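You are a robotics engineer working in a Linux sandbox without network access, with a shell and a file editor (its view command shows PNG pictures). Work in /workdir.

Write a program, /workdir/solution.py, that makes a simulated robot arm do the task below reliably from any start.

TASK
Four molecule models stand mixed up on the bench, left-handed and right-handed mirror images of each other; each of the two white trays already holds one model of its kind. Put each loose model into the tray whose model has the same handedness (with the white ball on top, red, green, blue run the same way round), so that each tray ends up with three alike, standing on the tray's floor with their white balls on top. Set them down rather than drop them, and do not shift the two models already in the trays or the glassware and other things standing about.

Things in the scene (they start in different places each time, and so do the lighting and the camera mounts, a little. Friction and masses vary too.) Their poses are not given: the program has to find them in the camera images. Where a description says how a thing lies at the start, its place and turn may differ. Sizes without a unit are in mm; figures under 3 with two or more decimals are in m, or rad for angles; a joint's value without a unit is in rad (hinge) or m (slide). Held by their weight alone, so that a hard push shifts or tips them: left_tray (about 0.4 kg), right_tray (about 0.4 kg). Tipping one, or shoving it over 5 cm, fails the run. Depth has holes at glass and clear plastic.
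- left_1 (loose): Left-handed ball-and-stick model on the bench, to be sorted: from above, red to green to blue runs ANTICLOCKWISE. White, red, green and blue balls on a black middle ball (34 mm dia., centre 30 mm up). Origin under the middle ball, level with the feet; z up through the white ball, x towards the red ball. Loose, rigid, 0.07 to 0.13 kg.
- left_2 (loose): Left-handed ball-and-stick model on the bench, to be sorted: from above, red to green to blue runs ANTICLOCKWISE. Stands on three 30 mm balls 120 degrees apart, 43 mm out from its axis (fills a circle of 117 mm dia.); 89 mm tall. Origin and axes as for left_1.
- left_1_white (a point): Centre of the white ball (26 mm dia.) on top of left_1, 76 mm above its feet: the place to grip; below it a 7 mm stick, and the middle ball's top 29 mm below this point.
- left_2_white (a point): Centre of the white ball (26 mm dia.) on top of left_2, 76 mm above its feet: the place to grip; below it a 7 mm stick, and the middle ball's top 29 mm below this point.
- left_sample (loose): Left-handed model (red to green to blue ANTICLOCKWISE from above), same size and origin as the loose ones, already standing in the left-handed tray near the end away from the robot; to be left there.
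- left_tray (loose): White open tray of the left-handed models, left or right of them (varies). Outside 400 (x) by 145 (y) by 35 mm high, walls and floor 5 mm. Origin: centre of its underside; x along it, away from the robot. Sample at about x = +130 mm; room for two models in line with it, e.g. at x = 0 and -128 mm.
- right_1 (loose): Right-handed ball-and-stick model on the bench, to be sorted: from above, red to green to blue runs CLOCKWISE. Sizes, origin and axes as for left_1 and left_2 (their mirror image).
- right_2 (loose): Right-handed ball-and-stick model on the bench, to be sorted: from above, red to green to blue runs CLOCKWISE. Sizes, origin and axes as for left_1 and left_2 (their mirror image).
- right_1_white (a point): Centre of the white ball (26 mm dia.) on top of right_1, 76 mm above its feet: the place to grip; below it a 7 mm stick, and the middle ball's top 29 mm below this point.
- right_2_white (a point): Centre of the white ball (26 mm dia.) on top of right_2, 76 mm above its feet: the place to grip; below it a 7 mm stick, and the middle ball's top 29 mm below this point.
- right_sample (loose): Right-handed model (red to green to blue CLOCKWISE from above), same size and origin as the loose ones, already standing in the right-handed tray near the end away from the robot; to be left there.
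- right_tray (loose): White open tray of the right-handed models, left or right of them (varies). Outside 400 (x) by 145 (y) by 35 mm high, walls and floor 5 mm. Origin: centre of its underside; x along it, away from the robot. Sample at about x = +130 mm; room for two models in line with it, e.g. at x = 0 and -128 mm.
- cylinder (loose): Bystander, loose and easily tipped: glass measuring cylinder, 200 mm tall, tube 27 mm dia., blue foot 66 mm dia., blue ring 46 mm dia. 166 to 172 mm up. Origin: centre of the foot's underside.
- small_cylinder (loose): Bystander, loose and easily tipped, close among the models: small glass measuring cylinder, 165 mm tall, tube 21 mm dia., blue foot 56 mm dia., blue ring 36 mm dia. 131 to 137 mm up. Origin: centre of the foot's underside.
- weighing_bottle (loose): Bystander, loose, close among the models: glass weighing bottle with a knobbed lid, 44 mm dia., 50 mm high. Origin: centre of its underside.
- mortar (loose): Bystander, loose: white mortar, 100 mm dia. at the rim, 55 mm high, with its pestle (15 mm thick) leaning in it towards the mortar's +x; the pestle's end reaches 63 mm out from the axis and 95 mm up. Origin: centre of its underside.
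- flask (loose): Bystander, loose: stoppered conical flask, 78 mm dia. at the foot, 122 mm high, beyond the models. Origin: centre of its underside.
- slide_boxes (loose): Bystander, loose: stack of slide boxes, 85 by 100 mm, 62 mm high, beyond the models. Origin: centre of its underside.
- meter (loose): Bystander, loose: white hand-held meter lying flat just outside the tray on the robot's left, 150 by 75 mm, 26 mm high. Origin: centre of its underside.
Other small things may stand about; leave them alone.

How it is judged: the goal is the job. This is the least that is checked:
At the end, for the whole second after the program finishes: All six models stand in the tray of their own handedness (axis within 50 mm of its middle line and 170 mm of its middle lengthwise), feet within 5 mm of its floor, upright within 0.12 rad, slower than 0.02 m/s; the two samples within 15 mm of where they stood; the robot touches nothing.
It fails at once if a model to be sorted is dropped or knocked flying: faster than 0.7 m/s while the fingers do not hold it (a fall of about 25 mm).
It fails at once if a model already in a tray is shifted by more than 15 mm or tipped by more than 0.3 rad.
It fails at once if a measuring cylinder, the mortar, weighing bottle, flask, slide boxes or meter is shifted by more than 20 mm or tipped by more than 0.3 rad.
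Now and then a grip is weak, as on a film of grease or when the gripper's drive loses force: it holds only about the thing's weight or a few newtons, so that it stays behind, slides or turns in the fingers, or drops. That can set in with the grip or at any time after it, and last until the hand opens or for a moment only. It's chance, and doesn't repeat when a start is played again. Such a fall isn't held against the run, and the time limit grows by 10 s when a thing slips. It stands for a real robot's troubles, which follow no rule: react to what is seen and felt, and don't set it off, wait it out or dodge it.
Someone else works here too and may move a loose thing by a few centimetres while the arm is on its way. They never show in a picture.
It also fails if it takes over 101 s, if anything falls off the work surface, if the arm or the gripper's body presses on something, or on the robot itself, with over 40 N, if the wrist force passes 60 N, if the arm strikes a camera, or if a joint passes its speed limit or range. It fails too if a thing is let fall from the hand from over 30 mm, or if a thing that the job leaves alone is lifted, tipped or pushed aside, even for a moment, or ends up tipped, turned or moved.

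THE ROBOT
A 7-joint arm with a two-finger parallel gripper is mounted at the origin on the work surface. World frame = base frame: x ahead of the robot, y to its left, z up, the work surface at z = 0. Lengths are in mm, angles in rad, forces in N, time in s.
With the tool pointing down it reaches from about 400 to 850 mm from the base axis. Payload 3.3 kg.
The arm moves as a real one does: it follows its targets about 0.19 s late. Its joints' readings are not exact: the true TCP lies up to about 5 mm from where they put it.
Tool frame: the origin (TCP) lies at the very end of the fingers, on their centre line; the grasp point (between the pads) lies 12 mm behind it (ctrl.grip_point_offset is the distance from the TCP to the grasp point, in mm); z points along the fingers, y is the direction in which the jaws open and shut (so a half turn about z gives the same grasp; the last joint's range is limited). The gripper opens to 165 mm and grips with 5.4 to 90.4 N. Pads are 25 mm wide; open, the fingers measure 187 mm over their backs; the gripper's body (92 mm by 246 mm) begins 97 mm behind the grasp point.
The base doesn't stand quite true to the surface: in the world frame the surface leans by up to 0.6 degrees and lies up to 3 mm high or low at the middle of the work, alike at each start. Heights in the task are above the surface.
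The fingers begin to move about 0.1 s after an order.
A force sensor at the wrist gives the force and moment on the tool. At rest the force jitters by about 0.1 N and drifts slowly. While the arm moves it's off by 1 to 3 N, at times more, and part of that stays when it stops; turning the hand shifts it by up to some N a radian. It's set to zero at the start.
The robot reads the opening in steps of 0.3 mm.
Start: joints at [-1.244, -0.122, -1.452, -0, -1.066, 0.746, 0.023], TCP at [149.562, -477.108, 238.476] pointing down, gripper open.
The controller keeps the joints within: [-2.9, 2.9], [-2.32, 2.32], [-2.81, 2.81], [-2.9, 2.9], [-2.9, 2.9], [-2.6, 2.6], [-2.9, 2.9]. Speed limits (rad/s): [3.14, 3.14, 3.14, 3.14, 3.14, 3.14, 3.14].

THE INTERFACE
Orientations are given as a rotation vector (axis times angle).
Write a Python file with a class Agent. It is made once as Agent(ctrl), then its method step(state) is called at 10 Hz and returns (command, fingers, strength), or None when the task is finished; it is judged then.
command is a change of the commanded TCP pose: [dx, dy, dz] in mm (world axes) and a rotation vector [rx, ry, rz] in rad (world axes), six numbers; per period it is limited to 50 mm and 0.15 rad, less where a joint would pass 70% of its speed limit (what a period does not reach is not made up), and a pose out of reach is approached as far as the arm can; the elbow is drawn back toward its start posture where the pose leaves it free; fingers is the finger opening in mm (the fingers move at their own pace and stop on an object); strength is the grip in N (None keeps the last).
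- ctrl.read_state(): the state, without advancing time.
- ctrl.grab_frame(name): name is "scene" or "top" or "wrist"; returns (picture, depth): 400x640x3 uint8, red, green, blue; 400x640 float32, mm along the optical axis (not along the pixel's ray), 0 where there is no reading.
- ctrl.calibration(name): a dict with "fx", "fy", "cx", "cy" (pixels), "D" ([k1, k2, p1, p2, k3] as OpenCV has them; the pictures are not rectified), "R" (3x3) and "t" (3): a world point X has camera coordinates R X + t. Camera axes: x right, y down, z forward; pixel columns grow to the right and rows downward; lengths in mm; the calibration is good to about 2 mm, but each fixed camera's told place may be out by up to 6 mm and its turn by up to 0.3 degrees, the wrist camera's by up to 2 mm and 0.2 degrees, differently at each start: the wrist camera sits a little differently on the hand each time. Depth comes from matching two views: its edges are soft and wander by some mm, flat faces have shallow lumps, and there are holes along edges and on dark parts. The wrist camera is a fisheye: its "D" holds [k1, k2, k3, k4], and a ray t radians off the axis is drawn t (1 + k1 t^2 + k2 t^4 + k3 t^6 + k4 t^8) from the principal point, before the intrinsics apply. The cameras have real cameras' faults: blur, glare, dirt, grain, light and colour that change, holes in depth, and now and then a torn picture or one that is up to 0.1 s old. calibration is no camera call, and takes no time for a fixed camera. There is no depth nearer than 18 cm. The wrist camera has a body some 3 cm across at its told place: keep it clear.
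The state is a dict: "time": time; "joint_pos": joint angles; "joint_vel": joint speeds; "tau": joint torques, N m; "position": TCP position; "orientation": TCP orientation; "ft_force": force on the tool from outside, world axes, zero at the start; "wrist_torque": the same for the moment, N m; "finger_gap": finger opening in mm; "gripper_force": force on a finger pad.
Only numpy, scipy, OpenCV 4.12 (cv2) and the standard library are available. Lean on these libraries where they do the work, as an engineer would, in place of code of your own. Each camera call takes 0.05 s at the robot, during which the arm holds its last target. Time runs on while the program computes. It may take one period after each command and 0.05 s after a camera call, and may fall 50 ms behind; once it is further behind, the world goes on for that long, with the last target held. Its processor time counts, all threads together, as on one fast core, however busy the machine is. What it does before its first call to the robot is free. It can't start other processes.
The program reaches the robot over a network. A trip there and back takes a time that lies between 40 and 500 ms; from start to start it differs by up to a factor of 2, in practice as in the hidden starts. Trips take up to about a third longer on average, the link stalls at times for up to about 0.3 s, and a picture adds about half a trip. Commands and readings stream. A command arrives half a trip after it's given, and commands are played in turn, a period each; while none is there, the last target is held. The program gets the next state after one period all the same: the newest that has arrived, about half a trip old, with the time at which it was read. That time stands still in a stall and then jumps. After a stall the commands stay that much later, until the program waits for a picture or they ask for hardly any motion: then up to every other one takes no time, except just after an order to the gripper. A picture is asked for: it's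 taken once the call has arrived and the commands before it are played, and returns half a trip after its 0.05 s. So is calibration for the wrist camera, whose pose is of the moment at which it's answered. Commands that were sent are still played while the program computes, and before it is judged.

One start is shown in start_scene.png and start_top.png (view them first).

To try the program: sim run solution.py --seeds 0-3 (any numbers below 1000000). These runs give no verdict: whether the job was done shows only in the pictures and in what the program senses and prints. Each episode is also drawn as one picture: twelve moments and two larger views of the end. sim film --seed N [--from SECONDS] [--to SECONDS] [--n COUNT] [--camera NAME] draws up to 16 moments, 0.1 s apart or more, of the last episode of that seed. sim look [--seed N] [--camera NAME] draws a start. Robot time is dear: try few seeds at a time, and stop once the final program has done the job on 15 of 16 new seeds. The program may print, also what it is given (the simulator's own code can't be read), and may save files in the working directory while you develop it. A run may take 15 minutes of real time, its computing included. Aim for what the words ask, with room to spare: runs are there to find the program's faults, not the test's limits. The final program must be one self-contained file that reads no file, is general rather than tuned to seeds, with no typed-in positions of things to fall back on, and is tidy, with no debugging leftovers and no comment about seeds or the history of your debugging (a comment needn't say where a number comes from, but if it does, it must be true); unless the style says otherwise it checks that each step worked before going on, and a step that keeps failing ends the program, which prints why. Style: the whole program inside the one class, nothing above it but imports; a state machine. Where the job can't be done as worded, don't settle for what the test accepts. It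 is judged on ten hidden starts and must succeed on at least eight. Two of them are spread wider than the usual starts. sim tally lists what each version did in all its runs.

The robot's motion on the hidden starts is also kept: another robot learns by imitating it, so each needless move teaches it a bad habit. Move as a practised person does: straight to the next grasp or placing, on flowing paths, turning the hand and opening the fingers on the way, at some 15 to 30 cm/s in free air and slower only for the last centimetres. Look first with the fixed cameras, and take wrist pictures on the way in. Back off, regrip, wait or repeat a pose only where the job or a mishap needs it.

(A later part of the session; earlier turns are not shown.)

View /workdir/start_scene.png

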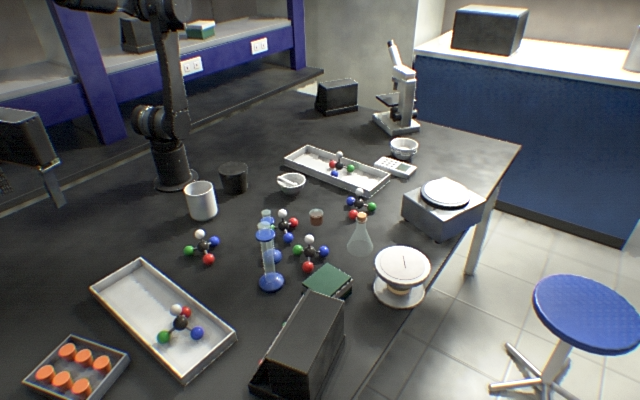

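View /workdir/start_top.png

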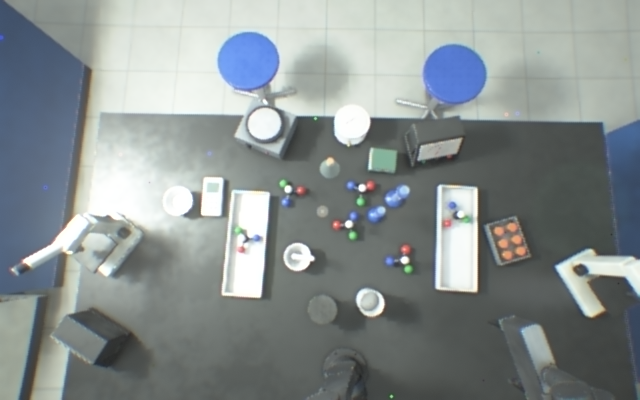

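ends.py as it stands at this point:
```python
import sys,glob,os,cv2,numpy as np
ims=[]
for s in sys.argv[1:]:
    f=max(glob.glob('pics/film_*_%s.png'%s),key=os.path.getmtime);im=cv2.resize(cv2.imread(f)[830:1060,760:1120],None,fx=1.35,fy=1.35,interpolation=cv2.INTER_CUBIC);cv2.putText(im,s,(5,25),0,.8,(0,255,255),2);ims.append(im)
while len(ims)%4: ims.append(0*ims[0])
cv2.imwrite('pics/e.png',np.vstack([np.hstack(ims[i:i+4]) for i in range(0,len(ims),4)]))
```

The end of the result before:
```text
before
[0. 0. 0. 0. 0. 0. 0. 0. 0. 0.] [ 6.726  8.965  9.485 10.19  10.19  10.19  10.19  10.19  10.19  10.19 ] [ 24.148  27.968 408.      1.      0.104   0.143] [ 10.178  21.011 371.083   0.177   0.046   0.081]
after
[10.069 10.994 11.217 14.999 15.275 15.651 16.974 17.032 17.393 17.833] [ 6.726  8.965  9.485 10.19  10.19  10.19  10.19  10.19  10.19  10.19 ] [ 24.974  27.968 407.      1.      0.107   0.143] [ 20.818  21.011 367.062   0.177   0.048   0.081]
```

```bash
cd /workdir; md5sum solution.py; sim run solution.py --seeds 200-215 | grep -v -E "drawn|printed:" | sed 's/(forces smoothed.*limit)//'; python3 ends.py $(seq 200 215)
for s in $(seq 200 215); do for c in top scene; do cp $(sim film --seed $s --n 2 --camera $c | awk '{print $NF}') pics/fl_${c}_$s.png; done; done
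python3 - <<'E'
import cv2,numpy as np
D=[];S=[]
for s in range(200,216):
    im=cv2.imread(f'pics/fl_top_{s}.png');a,b=im[:,:600],im[:,600:]
    d=np.clip(cv2.absdiff(a,b)*2.+a*.2,0,255).astype('u1')[130:385,140:520];cv2.putText(d,str(s),(5,20),0,.6,(0,255,255),2);D.append(cv2.resize(d,None,fx=1.28,fy=1.28))
    b=cv2.resize(cv2.imread(f'pics/fl_scene_{s}.png')[140:410,630:1010],None,fx=1.28,fy=1.28,interpolation=cv2.INTER_CUBIC);cv2.putText(b,str(s),(5,20),0,.6,(0,255,255),2);S.append(b)
for n,I in (('a',D),('b',S)): cv2.imwrite(f'pics/{n}.png',np.vstack([np.hstack(I[i:i+4]) for i in range(0,16,4)]))
E
```

View /workdir/pics/e.png

View /workdir/pics/a.png

View /workdir/pics/b.png

```text
c790441e10ef28947173e11cf71550b2  solution.py
seed 200: ran (36.49 s, 1.4 s of it while the program computed)
  peaks : {'wrist_N': 15.36, 'joint_speed': 0.33}
    13.0 s: the model slipped from the fingers; trying again.
    Done at 35.1 s: three alike in each tray.
seed 201: ran (32.62 s, 1.19 s of it while the program computed)
  peaks : {'wrist_N': 12.64, 'joint_speed': 0.26}
    Done at 31.2 s: three alike in each tray.
seed 202: ran (34.8 s, 1.16 s of it while the program computed)
  peaks : {'wrist_N': 17.32, 'joint_speed': 0.23}
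    Done at 33.4 s: three alike in each tray.
seed 203: ran (32.9 s, 1.16 s of it while the program computed)
  peaks : {'wrist_N': 13.78, 'joint_speed': 0.3}; upsets: ['left_1 was moved 23 mm at 19.1 s']
    Done at 31.5 s: three alike in each tray.
seed 204: ran (38.09 s, 1.35 s of it while the program computed)
  peaks : {'wrist_N': 15.04, 'joint_speed': 0.25}
    21.6 s: the model slipped from the fingers; trying again.
    Done at 36.6 s: three alike in each tray.
seed 205: ran (33.01 s, 1.43 s of it while the program computed)
  peaks : {'wrist_N': 14.6, 'joint_speed': 0.39}; upsets: ['left_1 was moved 21 mm at 2.7 s']
    Done at 31.6 s: three alike in each tray.
seed 206: ran (35.23 s, 1.36 s of it while the program computed)
  peaks : {'wrist_N': 12.71, 'joint_speed': 0.28}; upsets: ['left_1 was moved 22 mm at 10.4 s']
    Done at 33.8 s: three alike in each tray.
seed 207: ran (31.03 s, 1.4 s of it while the program computed)
  peaks : {'wrist_N': 14.62, 'joint_speed': 0.26}; upsets: ['left_1 was moved 16 mm at 2.4 s']
    Done at 29.6 s: three alike in each tray.
seed 208: ran (36.93 s, 1.24 s of it while the program computed)
  peaks : {'wrist_N': 14.47, 'joint_speed': 0.28}
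    Done at 35.5 s: three alike in each tray.
seed 209: ran (40.37 s, 1.59 s of it while the program computed)
  peaks : {'wrist_N': 12.93, 'joint_speed': 0.29}
    5.9 s: the model slipped from the fingers; trying again.
    9.8 s: the model slipped from the fingers; trying again.
    Done at 38.9 s: three alike in each tray.
seed 210: ran (34.02 s, 1.54 s of it while the program computed)
  peaks : {'wrist_N': 19.32, 'joint_speed': 0.23}; upsets: ['left_1 was moved 23 mm at 3.6 s']
    Done at 32.5 s: three alike in each tray.
seed 211: ran (37.53 s, 1.45 s of it while the program computed)
  peaks : {'wrist_N': 15.5, 'joint_speed': 0.23}; upsets: ['left_1 was moved 22 mm at 8.2 s']
    Done at 36.1 s: three alike in each tray.
seed 212: ran (30.65 s, 1.34 s of it while the program computed)
  peaks : {'wrist_N': 12.53, 'joint_speed': 0.42}
    Done at 29.2 s: three alike in each tray.
seed 213: ran (34.3 s, 1.49 s of it while the program computed)
  peaks : {'wrist_N': 12.59, 'joint_speed': 0.29}
    Done at 32.8 s: three alike in each tray.
seed 214: ran (33.71 s, 1.55 s of it while the program computed)
  peaks : {'wrist_N': 9.36, 'joint_speed': 0.3}; upsets: ['left_1 was moved 24 mm at 3.5 s']
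    Done at 32.3 s: three alike in each tray.
seed 215: ran (35.97 s, 1.46 s of it while the program computed)
  peaks : {'wrist_N': 17.84, 'joint_speed': 0.35}; upsets: ['left_1 was moved 25 mm at 5.1 s']
    Done at 34.5 s: three alike in each tray.
16 run
```

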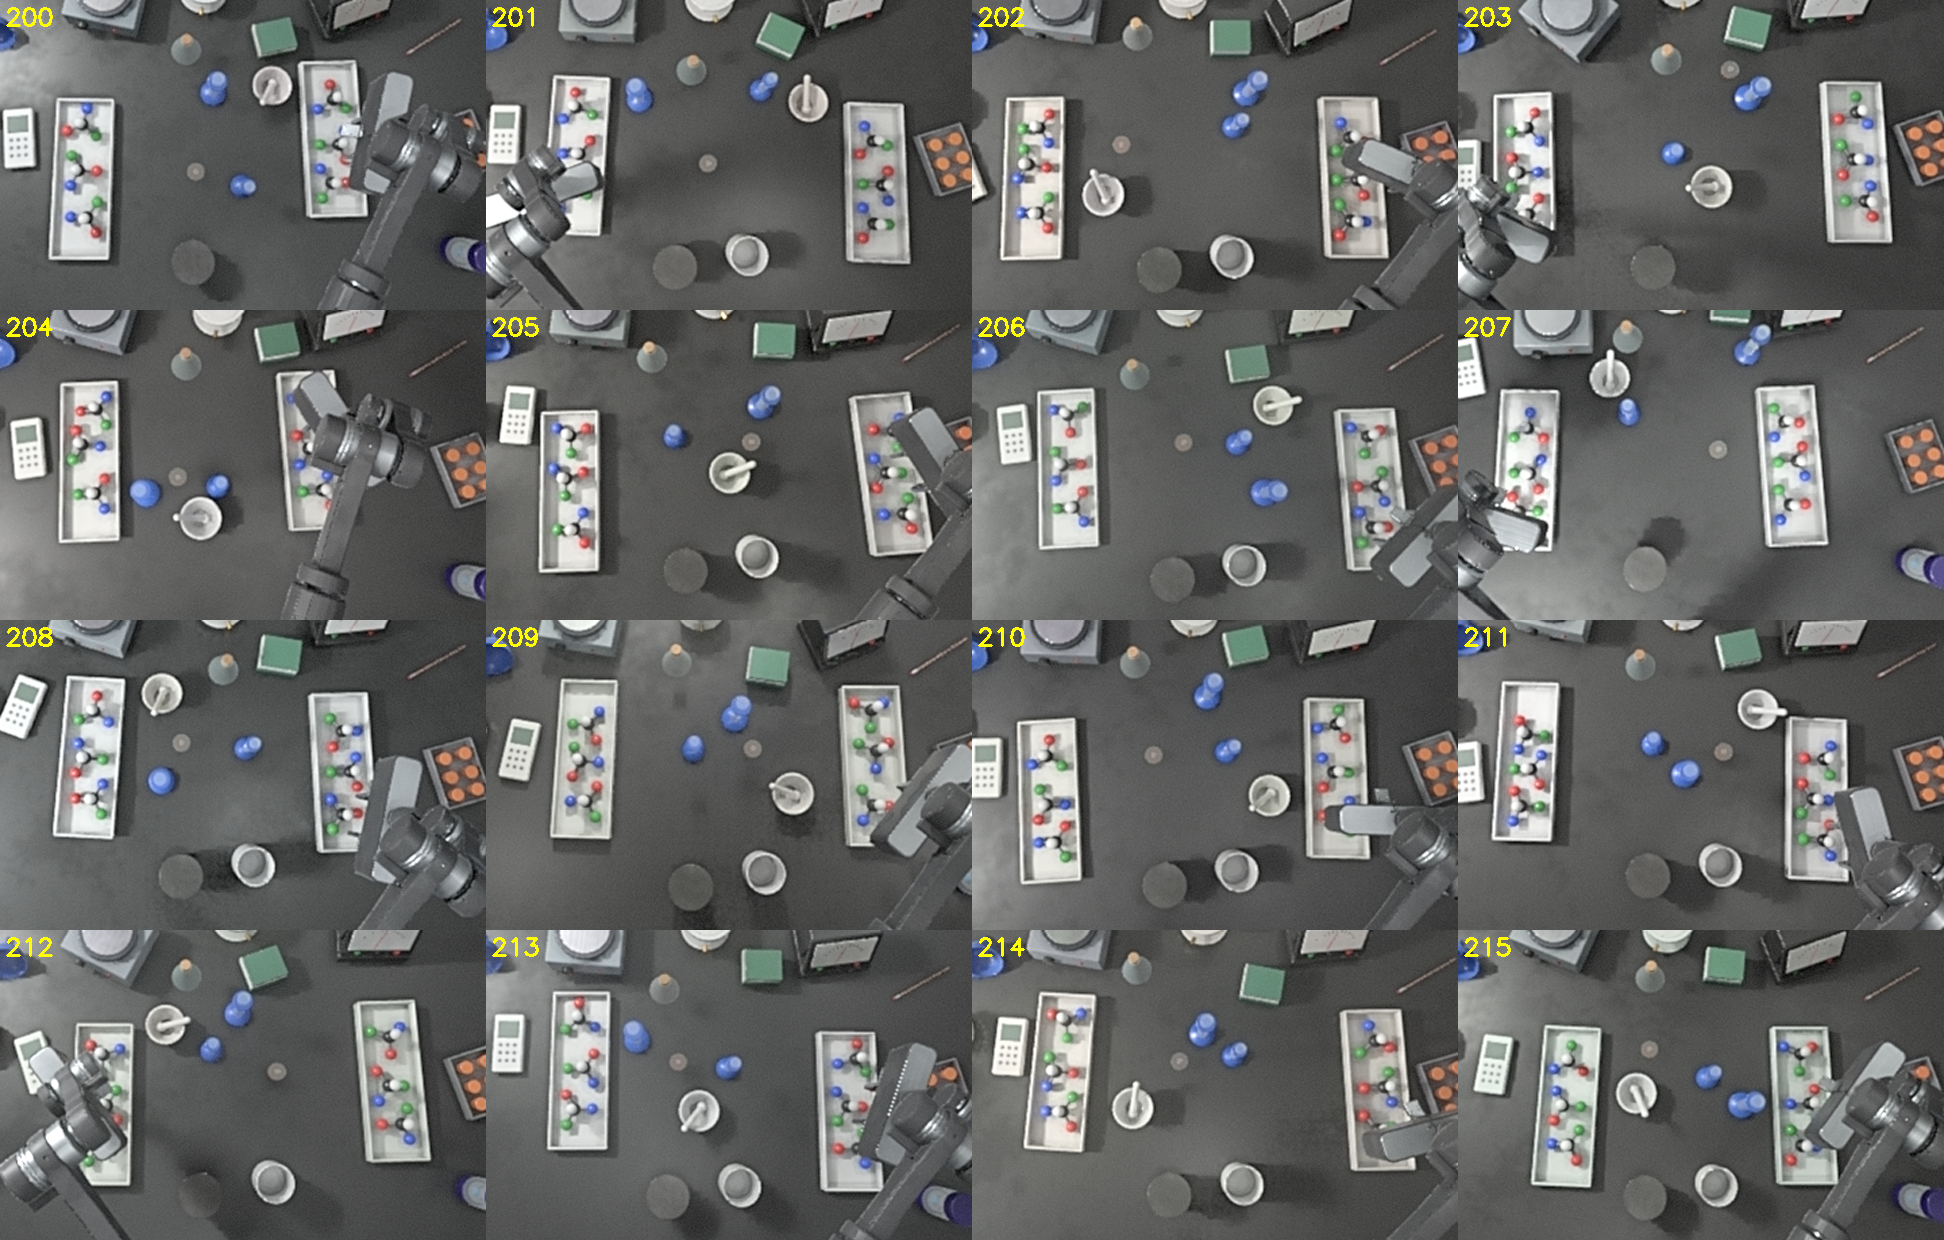

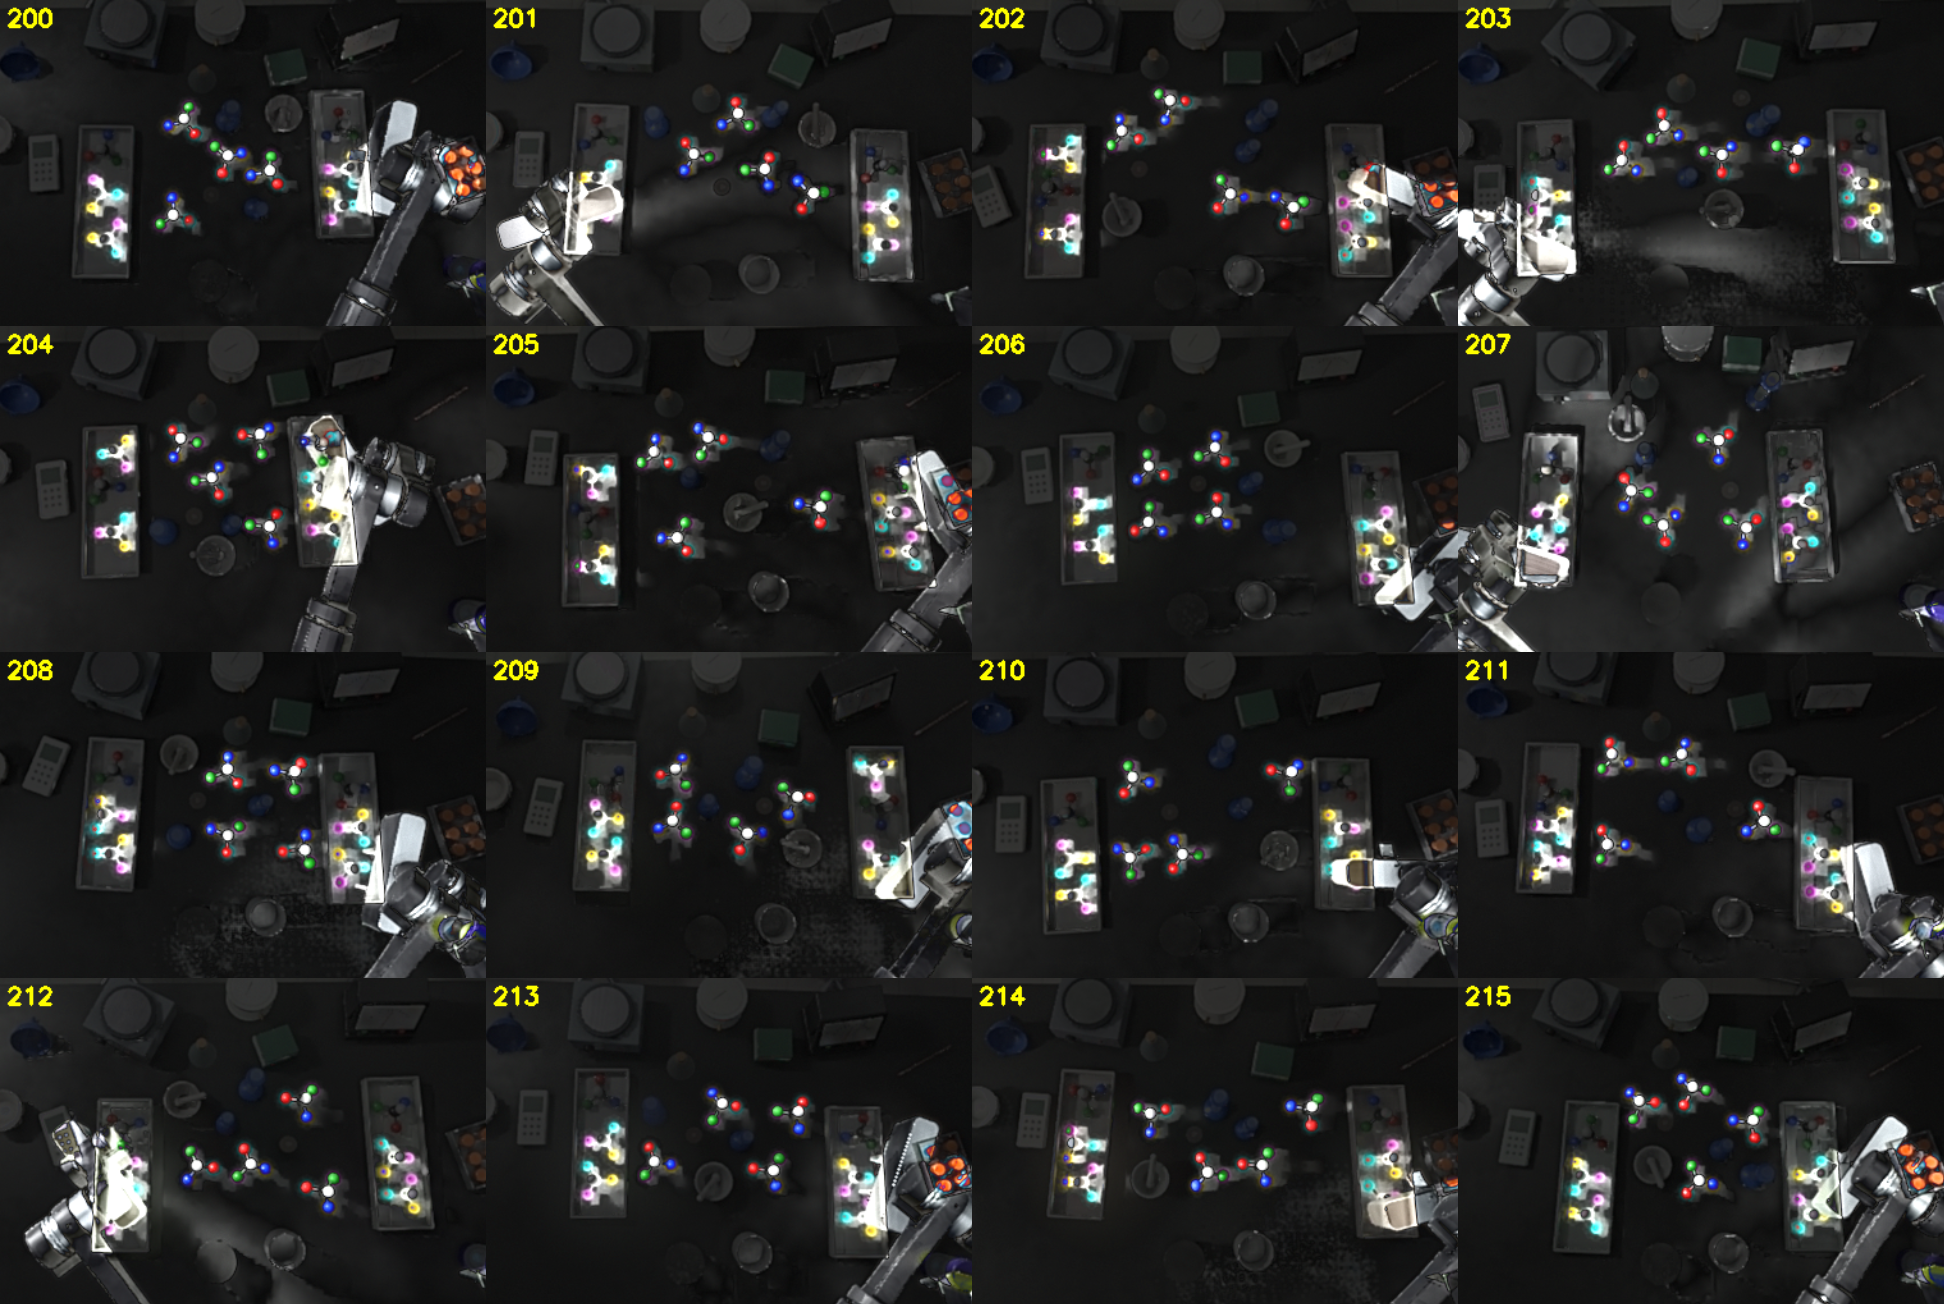

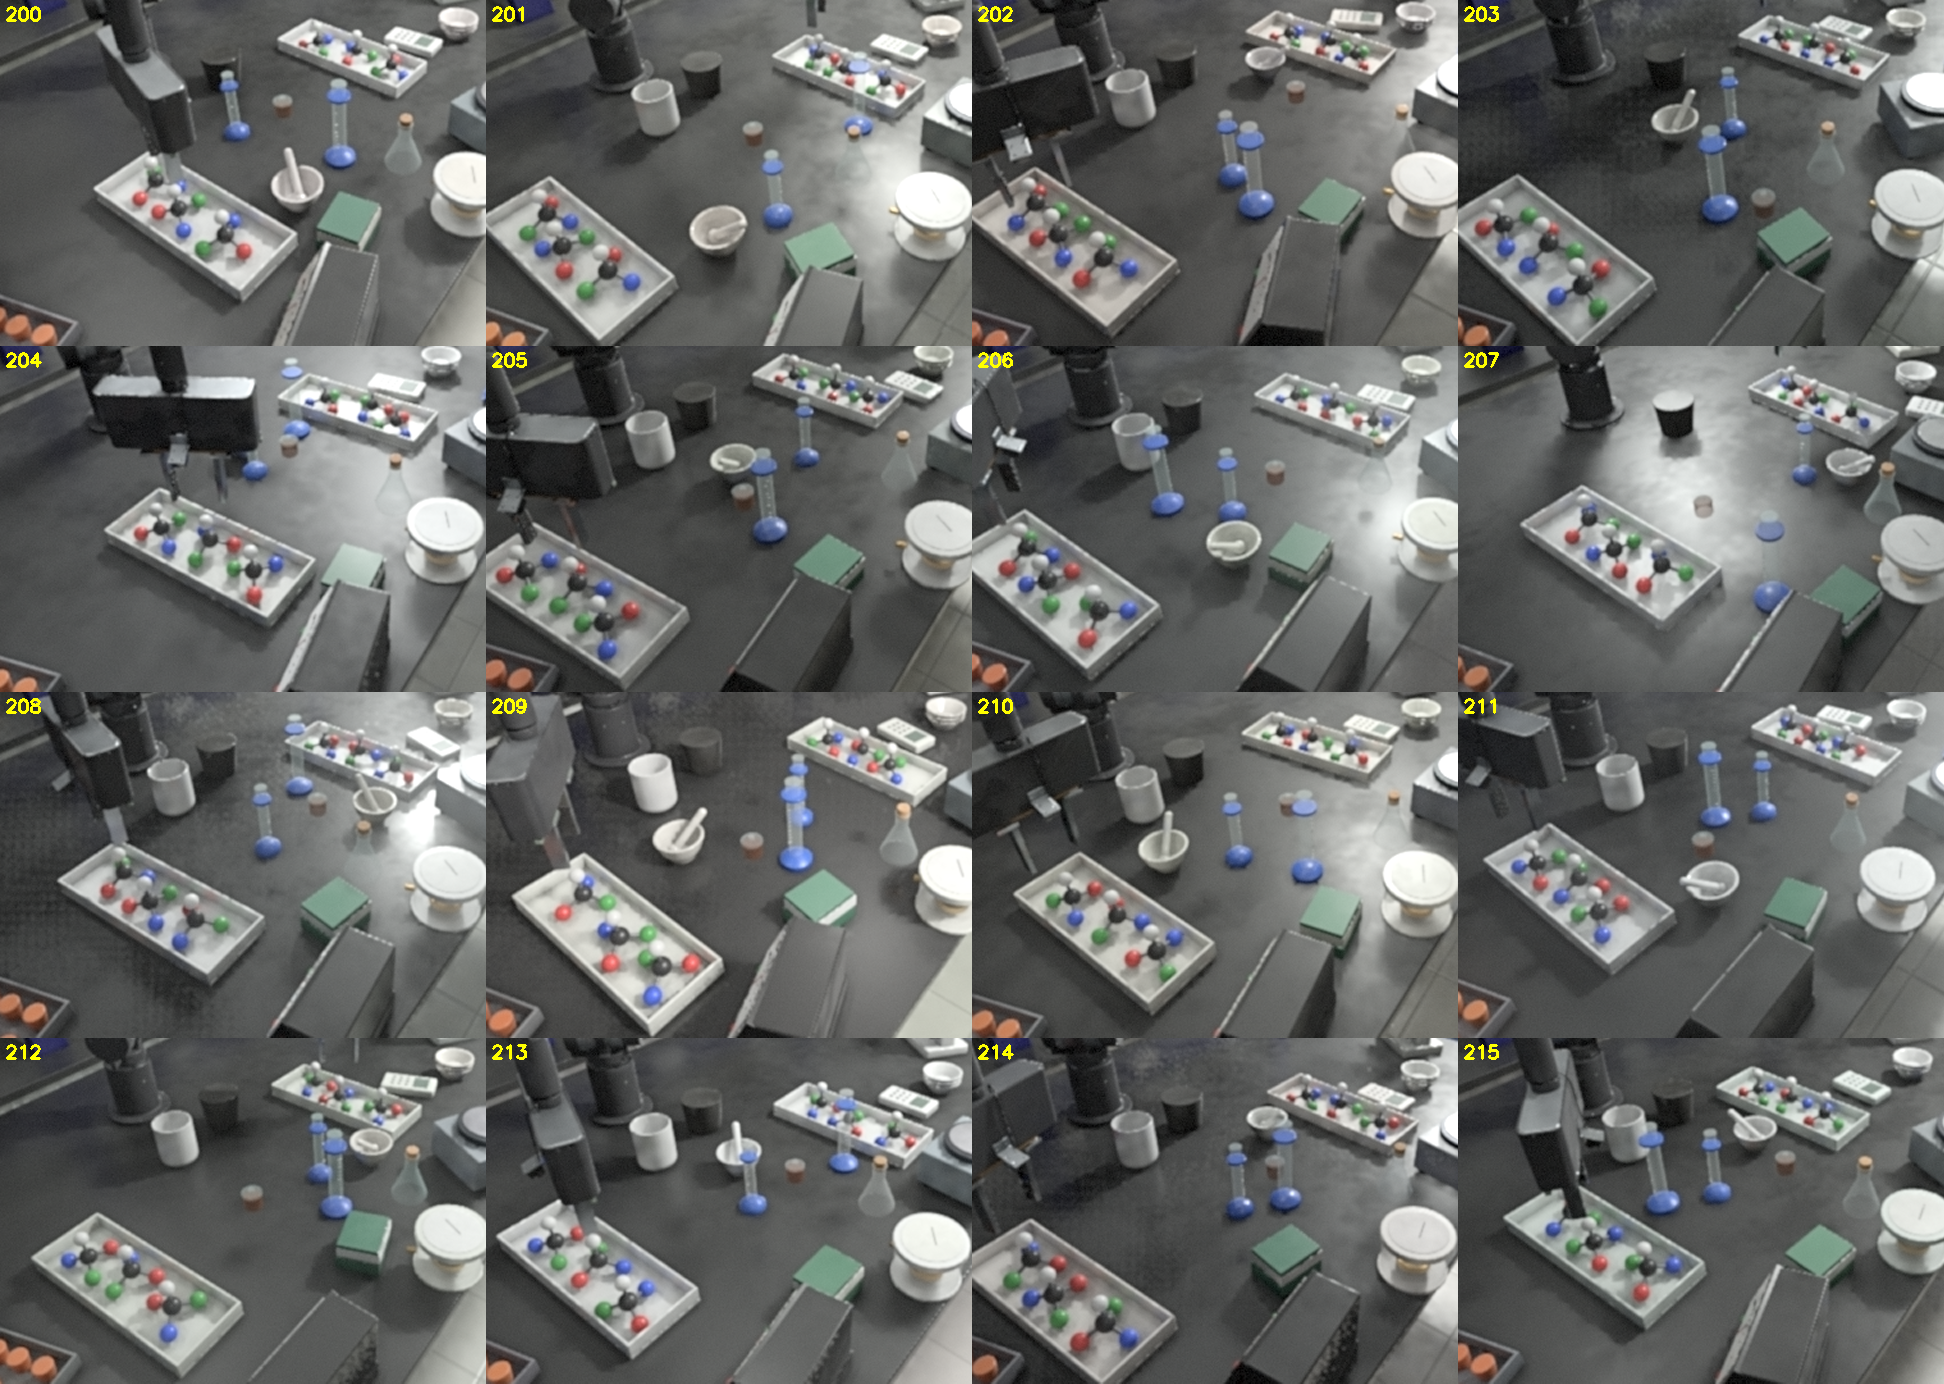

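```bash
cd /workdir; python3 - <<'E'
import cv2,numpy as np
im=cv2.imread('pics/fl_top_207.png',0);a,b=im[:,:600],im[:,600:]
for n,(x,y,r) in dict(mortar=(272,205,20),sample=(215,238,22),tray_end=(215,215,26),flask=(282,172,16)).items():
    m=cv2.matchTemplate(b[y-r-5:y+r+5,x-r-5:x+r+5],a[y-r:y+r,x-r:x+r],cv2.TM_CCOEFF_NORMED)
    print(n,'shift px',np.array(cv2.minMaxLoc(m)[3])-5,'corr %.3f'%m.max(),'brightness %.0f -> %.0f'%(a[y-r:y+r,x-r:x+r].mean(),b[y-r:y+r,x-r:x+r].mean()))
E
sim tally | tail -8; md5sum solution.py; grep -n -i -E "seed|open\(|pickle|debug" solution.py; grep -n -E "^[^ ]" solution.py
```

```text
mortar shift px [0 0] corr 0.964 brightness 137 -> 118
sample shift px [0 0] corr 0.882 brightness 197 -> 176
tray_end shift px [0 0] corr 0.959 brightness 137 -> 118
flask shift px [0 0] corr 0.988 brightness 104 -> 104
version 8, dev_side.py: 2 runs, on seeds 3,5; peak wrist force 41 N, highest fall 26 mm, largest shift of a thing to be left alone 7 mm
version 9, dev_wall.py: 2 runs, on seeds 3-4; peak wrist force 15 N, highest fall 38 mm, largest shift of a thing to be left alone 0 mm
version 10, dev_side.py: 1 runs, on seeds 5; peak wrist force 16 N, highest fall 25 mm, largest shift of a thing to be left alone 0 mm
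version 11, dev.py: 10 runs, on seeds 8-17; peak wrist force 33 N, highest fall 0 mm, largest shift of a thing to be left alone 0 mm
version 12, dev_wall.py: 1 runs, on seeds 4; peak wrist force 17 N, highest fall 44 mm, largest shift of a thing to be left alone 0 mm
version 13, dev_side.py: 1 runs, on seeds 3; peak wrist force 13 N, highest fall 26 mm, largest shift of a thing to be left alone 0 mm
version 14, solution.py: 16 runs, on seeds 100-115; peak wrist force 63 N, highest fall 0 mm, largest shift of a thing to be left alone 0 mm
version 15, solution.py as it stands: 16 runs, on seeds 200-215; peak wrist force 19 N, highest fall 0 mm, largest shift of a thing to be left alone 0 mm
c790441e10ef28947173e11cf71550b2  solution.py
1:from collections import deque
2:from itertools import permutations, product
3:from types import SimpleNamespace
5:import cv2
6:import numpy as np
7:from scipy import ndimage, optimize
8:from scipy.interpolate import PchipInterpolator
9:from scipy.spatial import ConvexHull
10:from scipy.spatial.transform import Rotation
13:class Agent:
```

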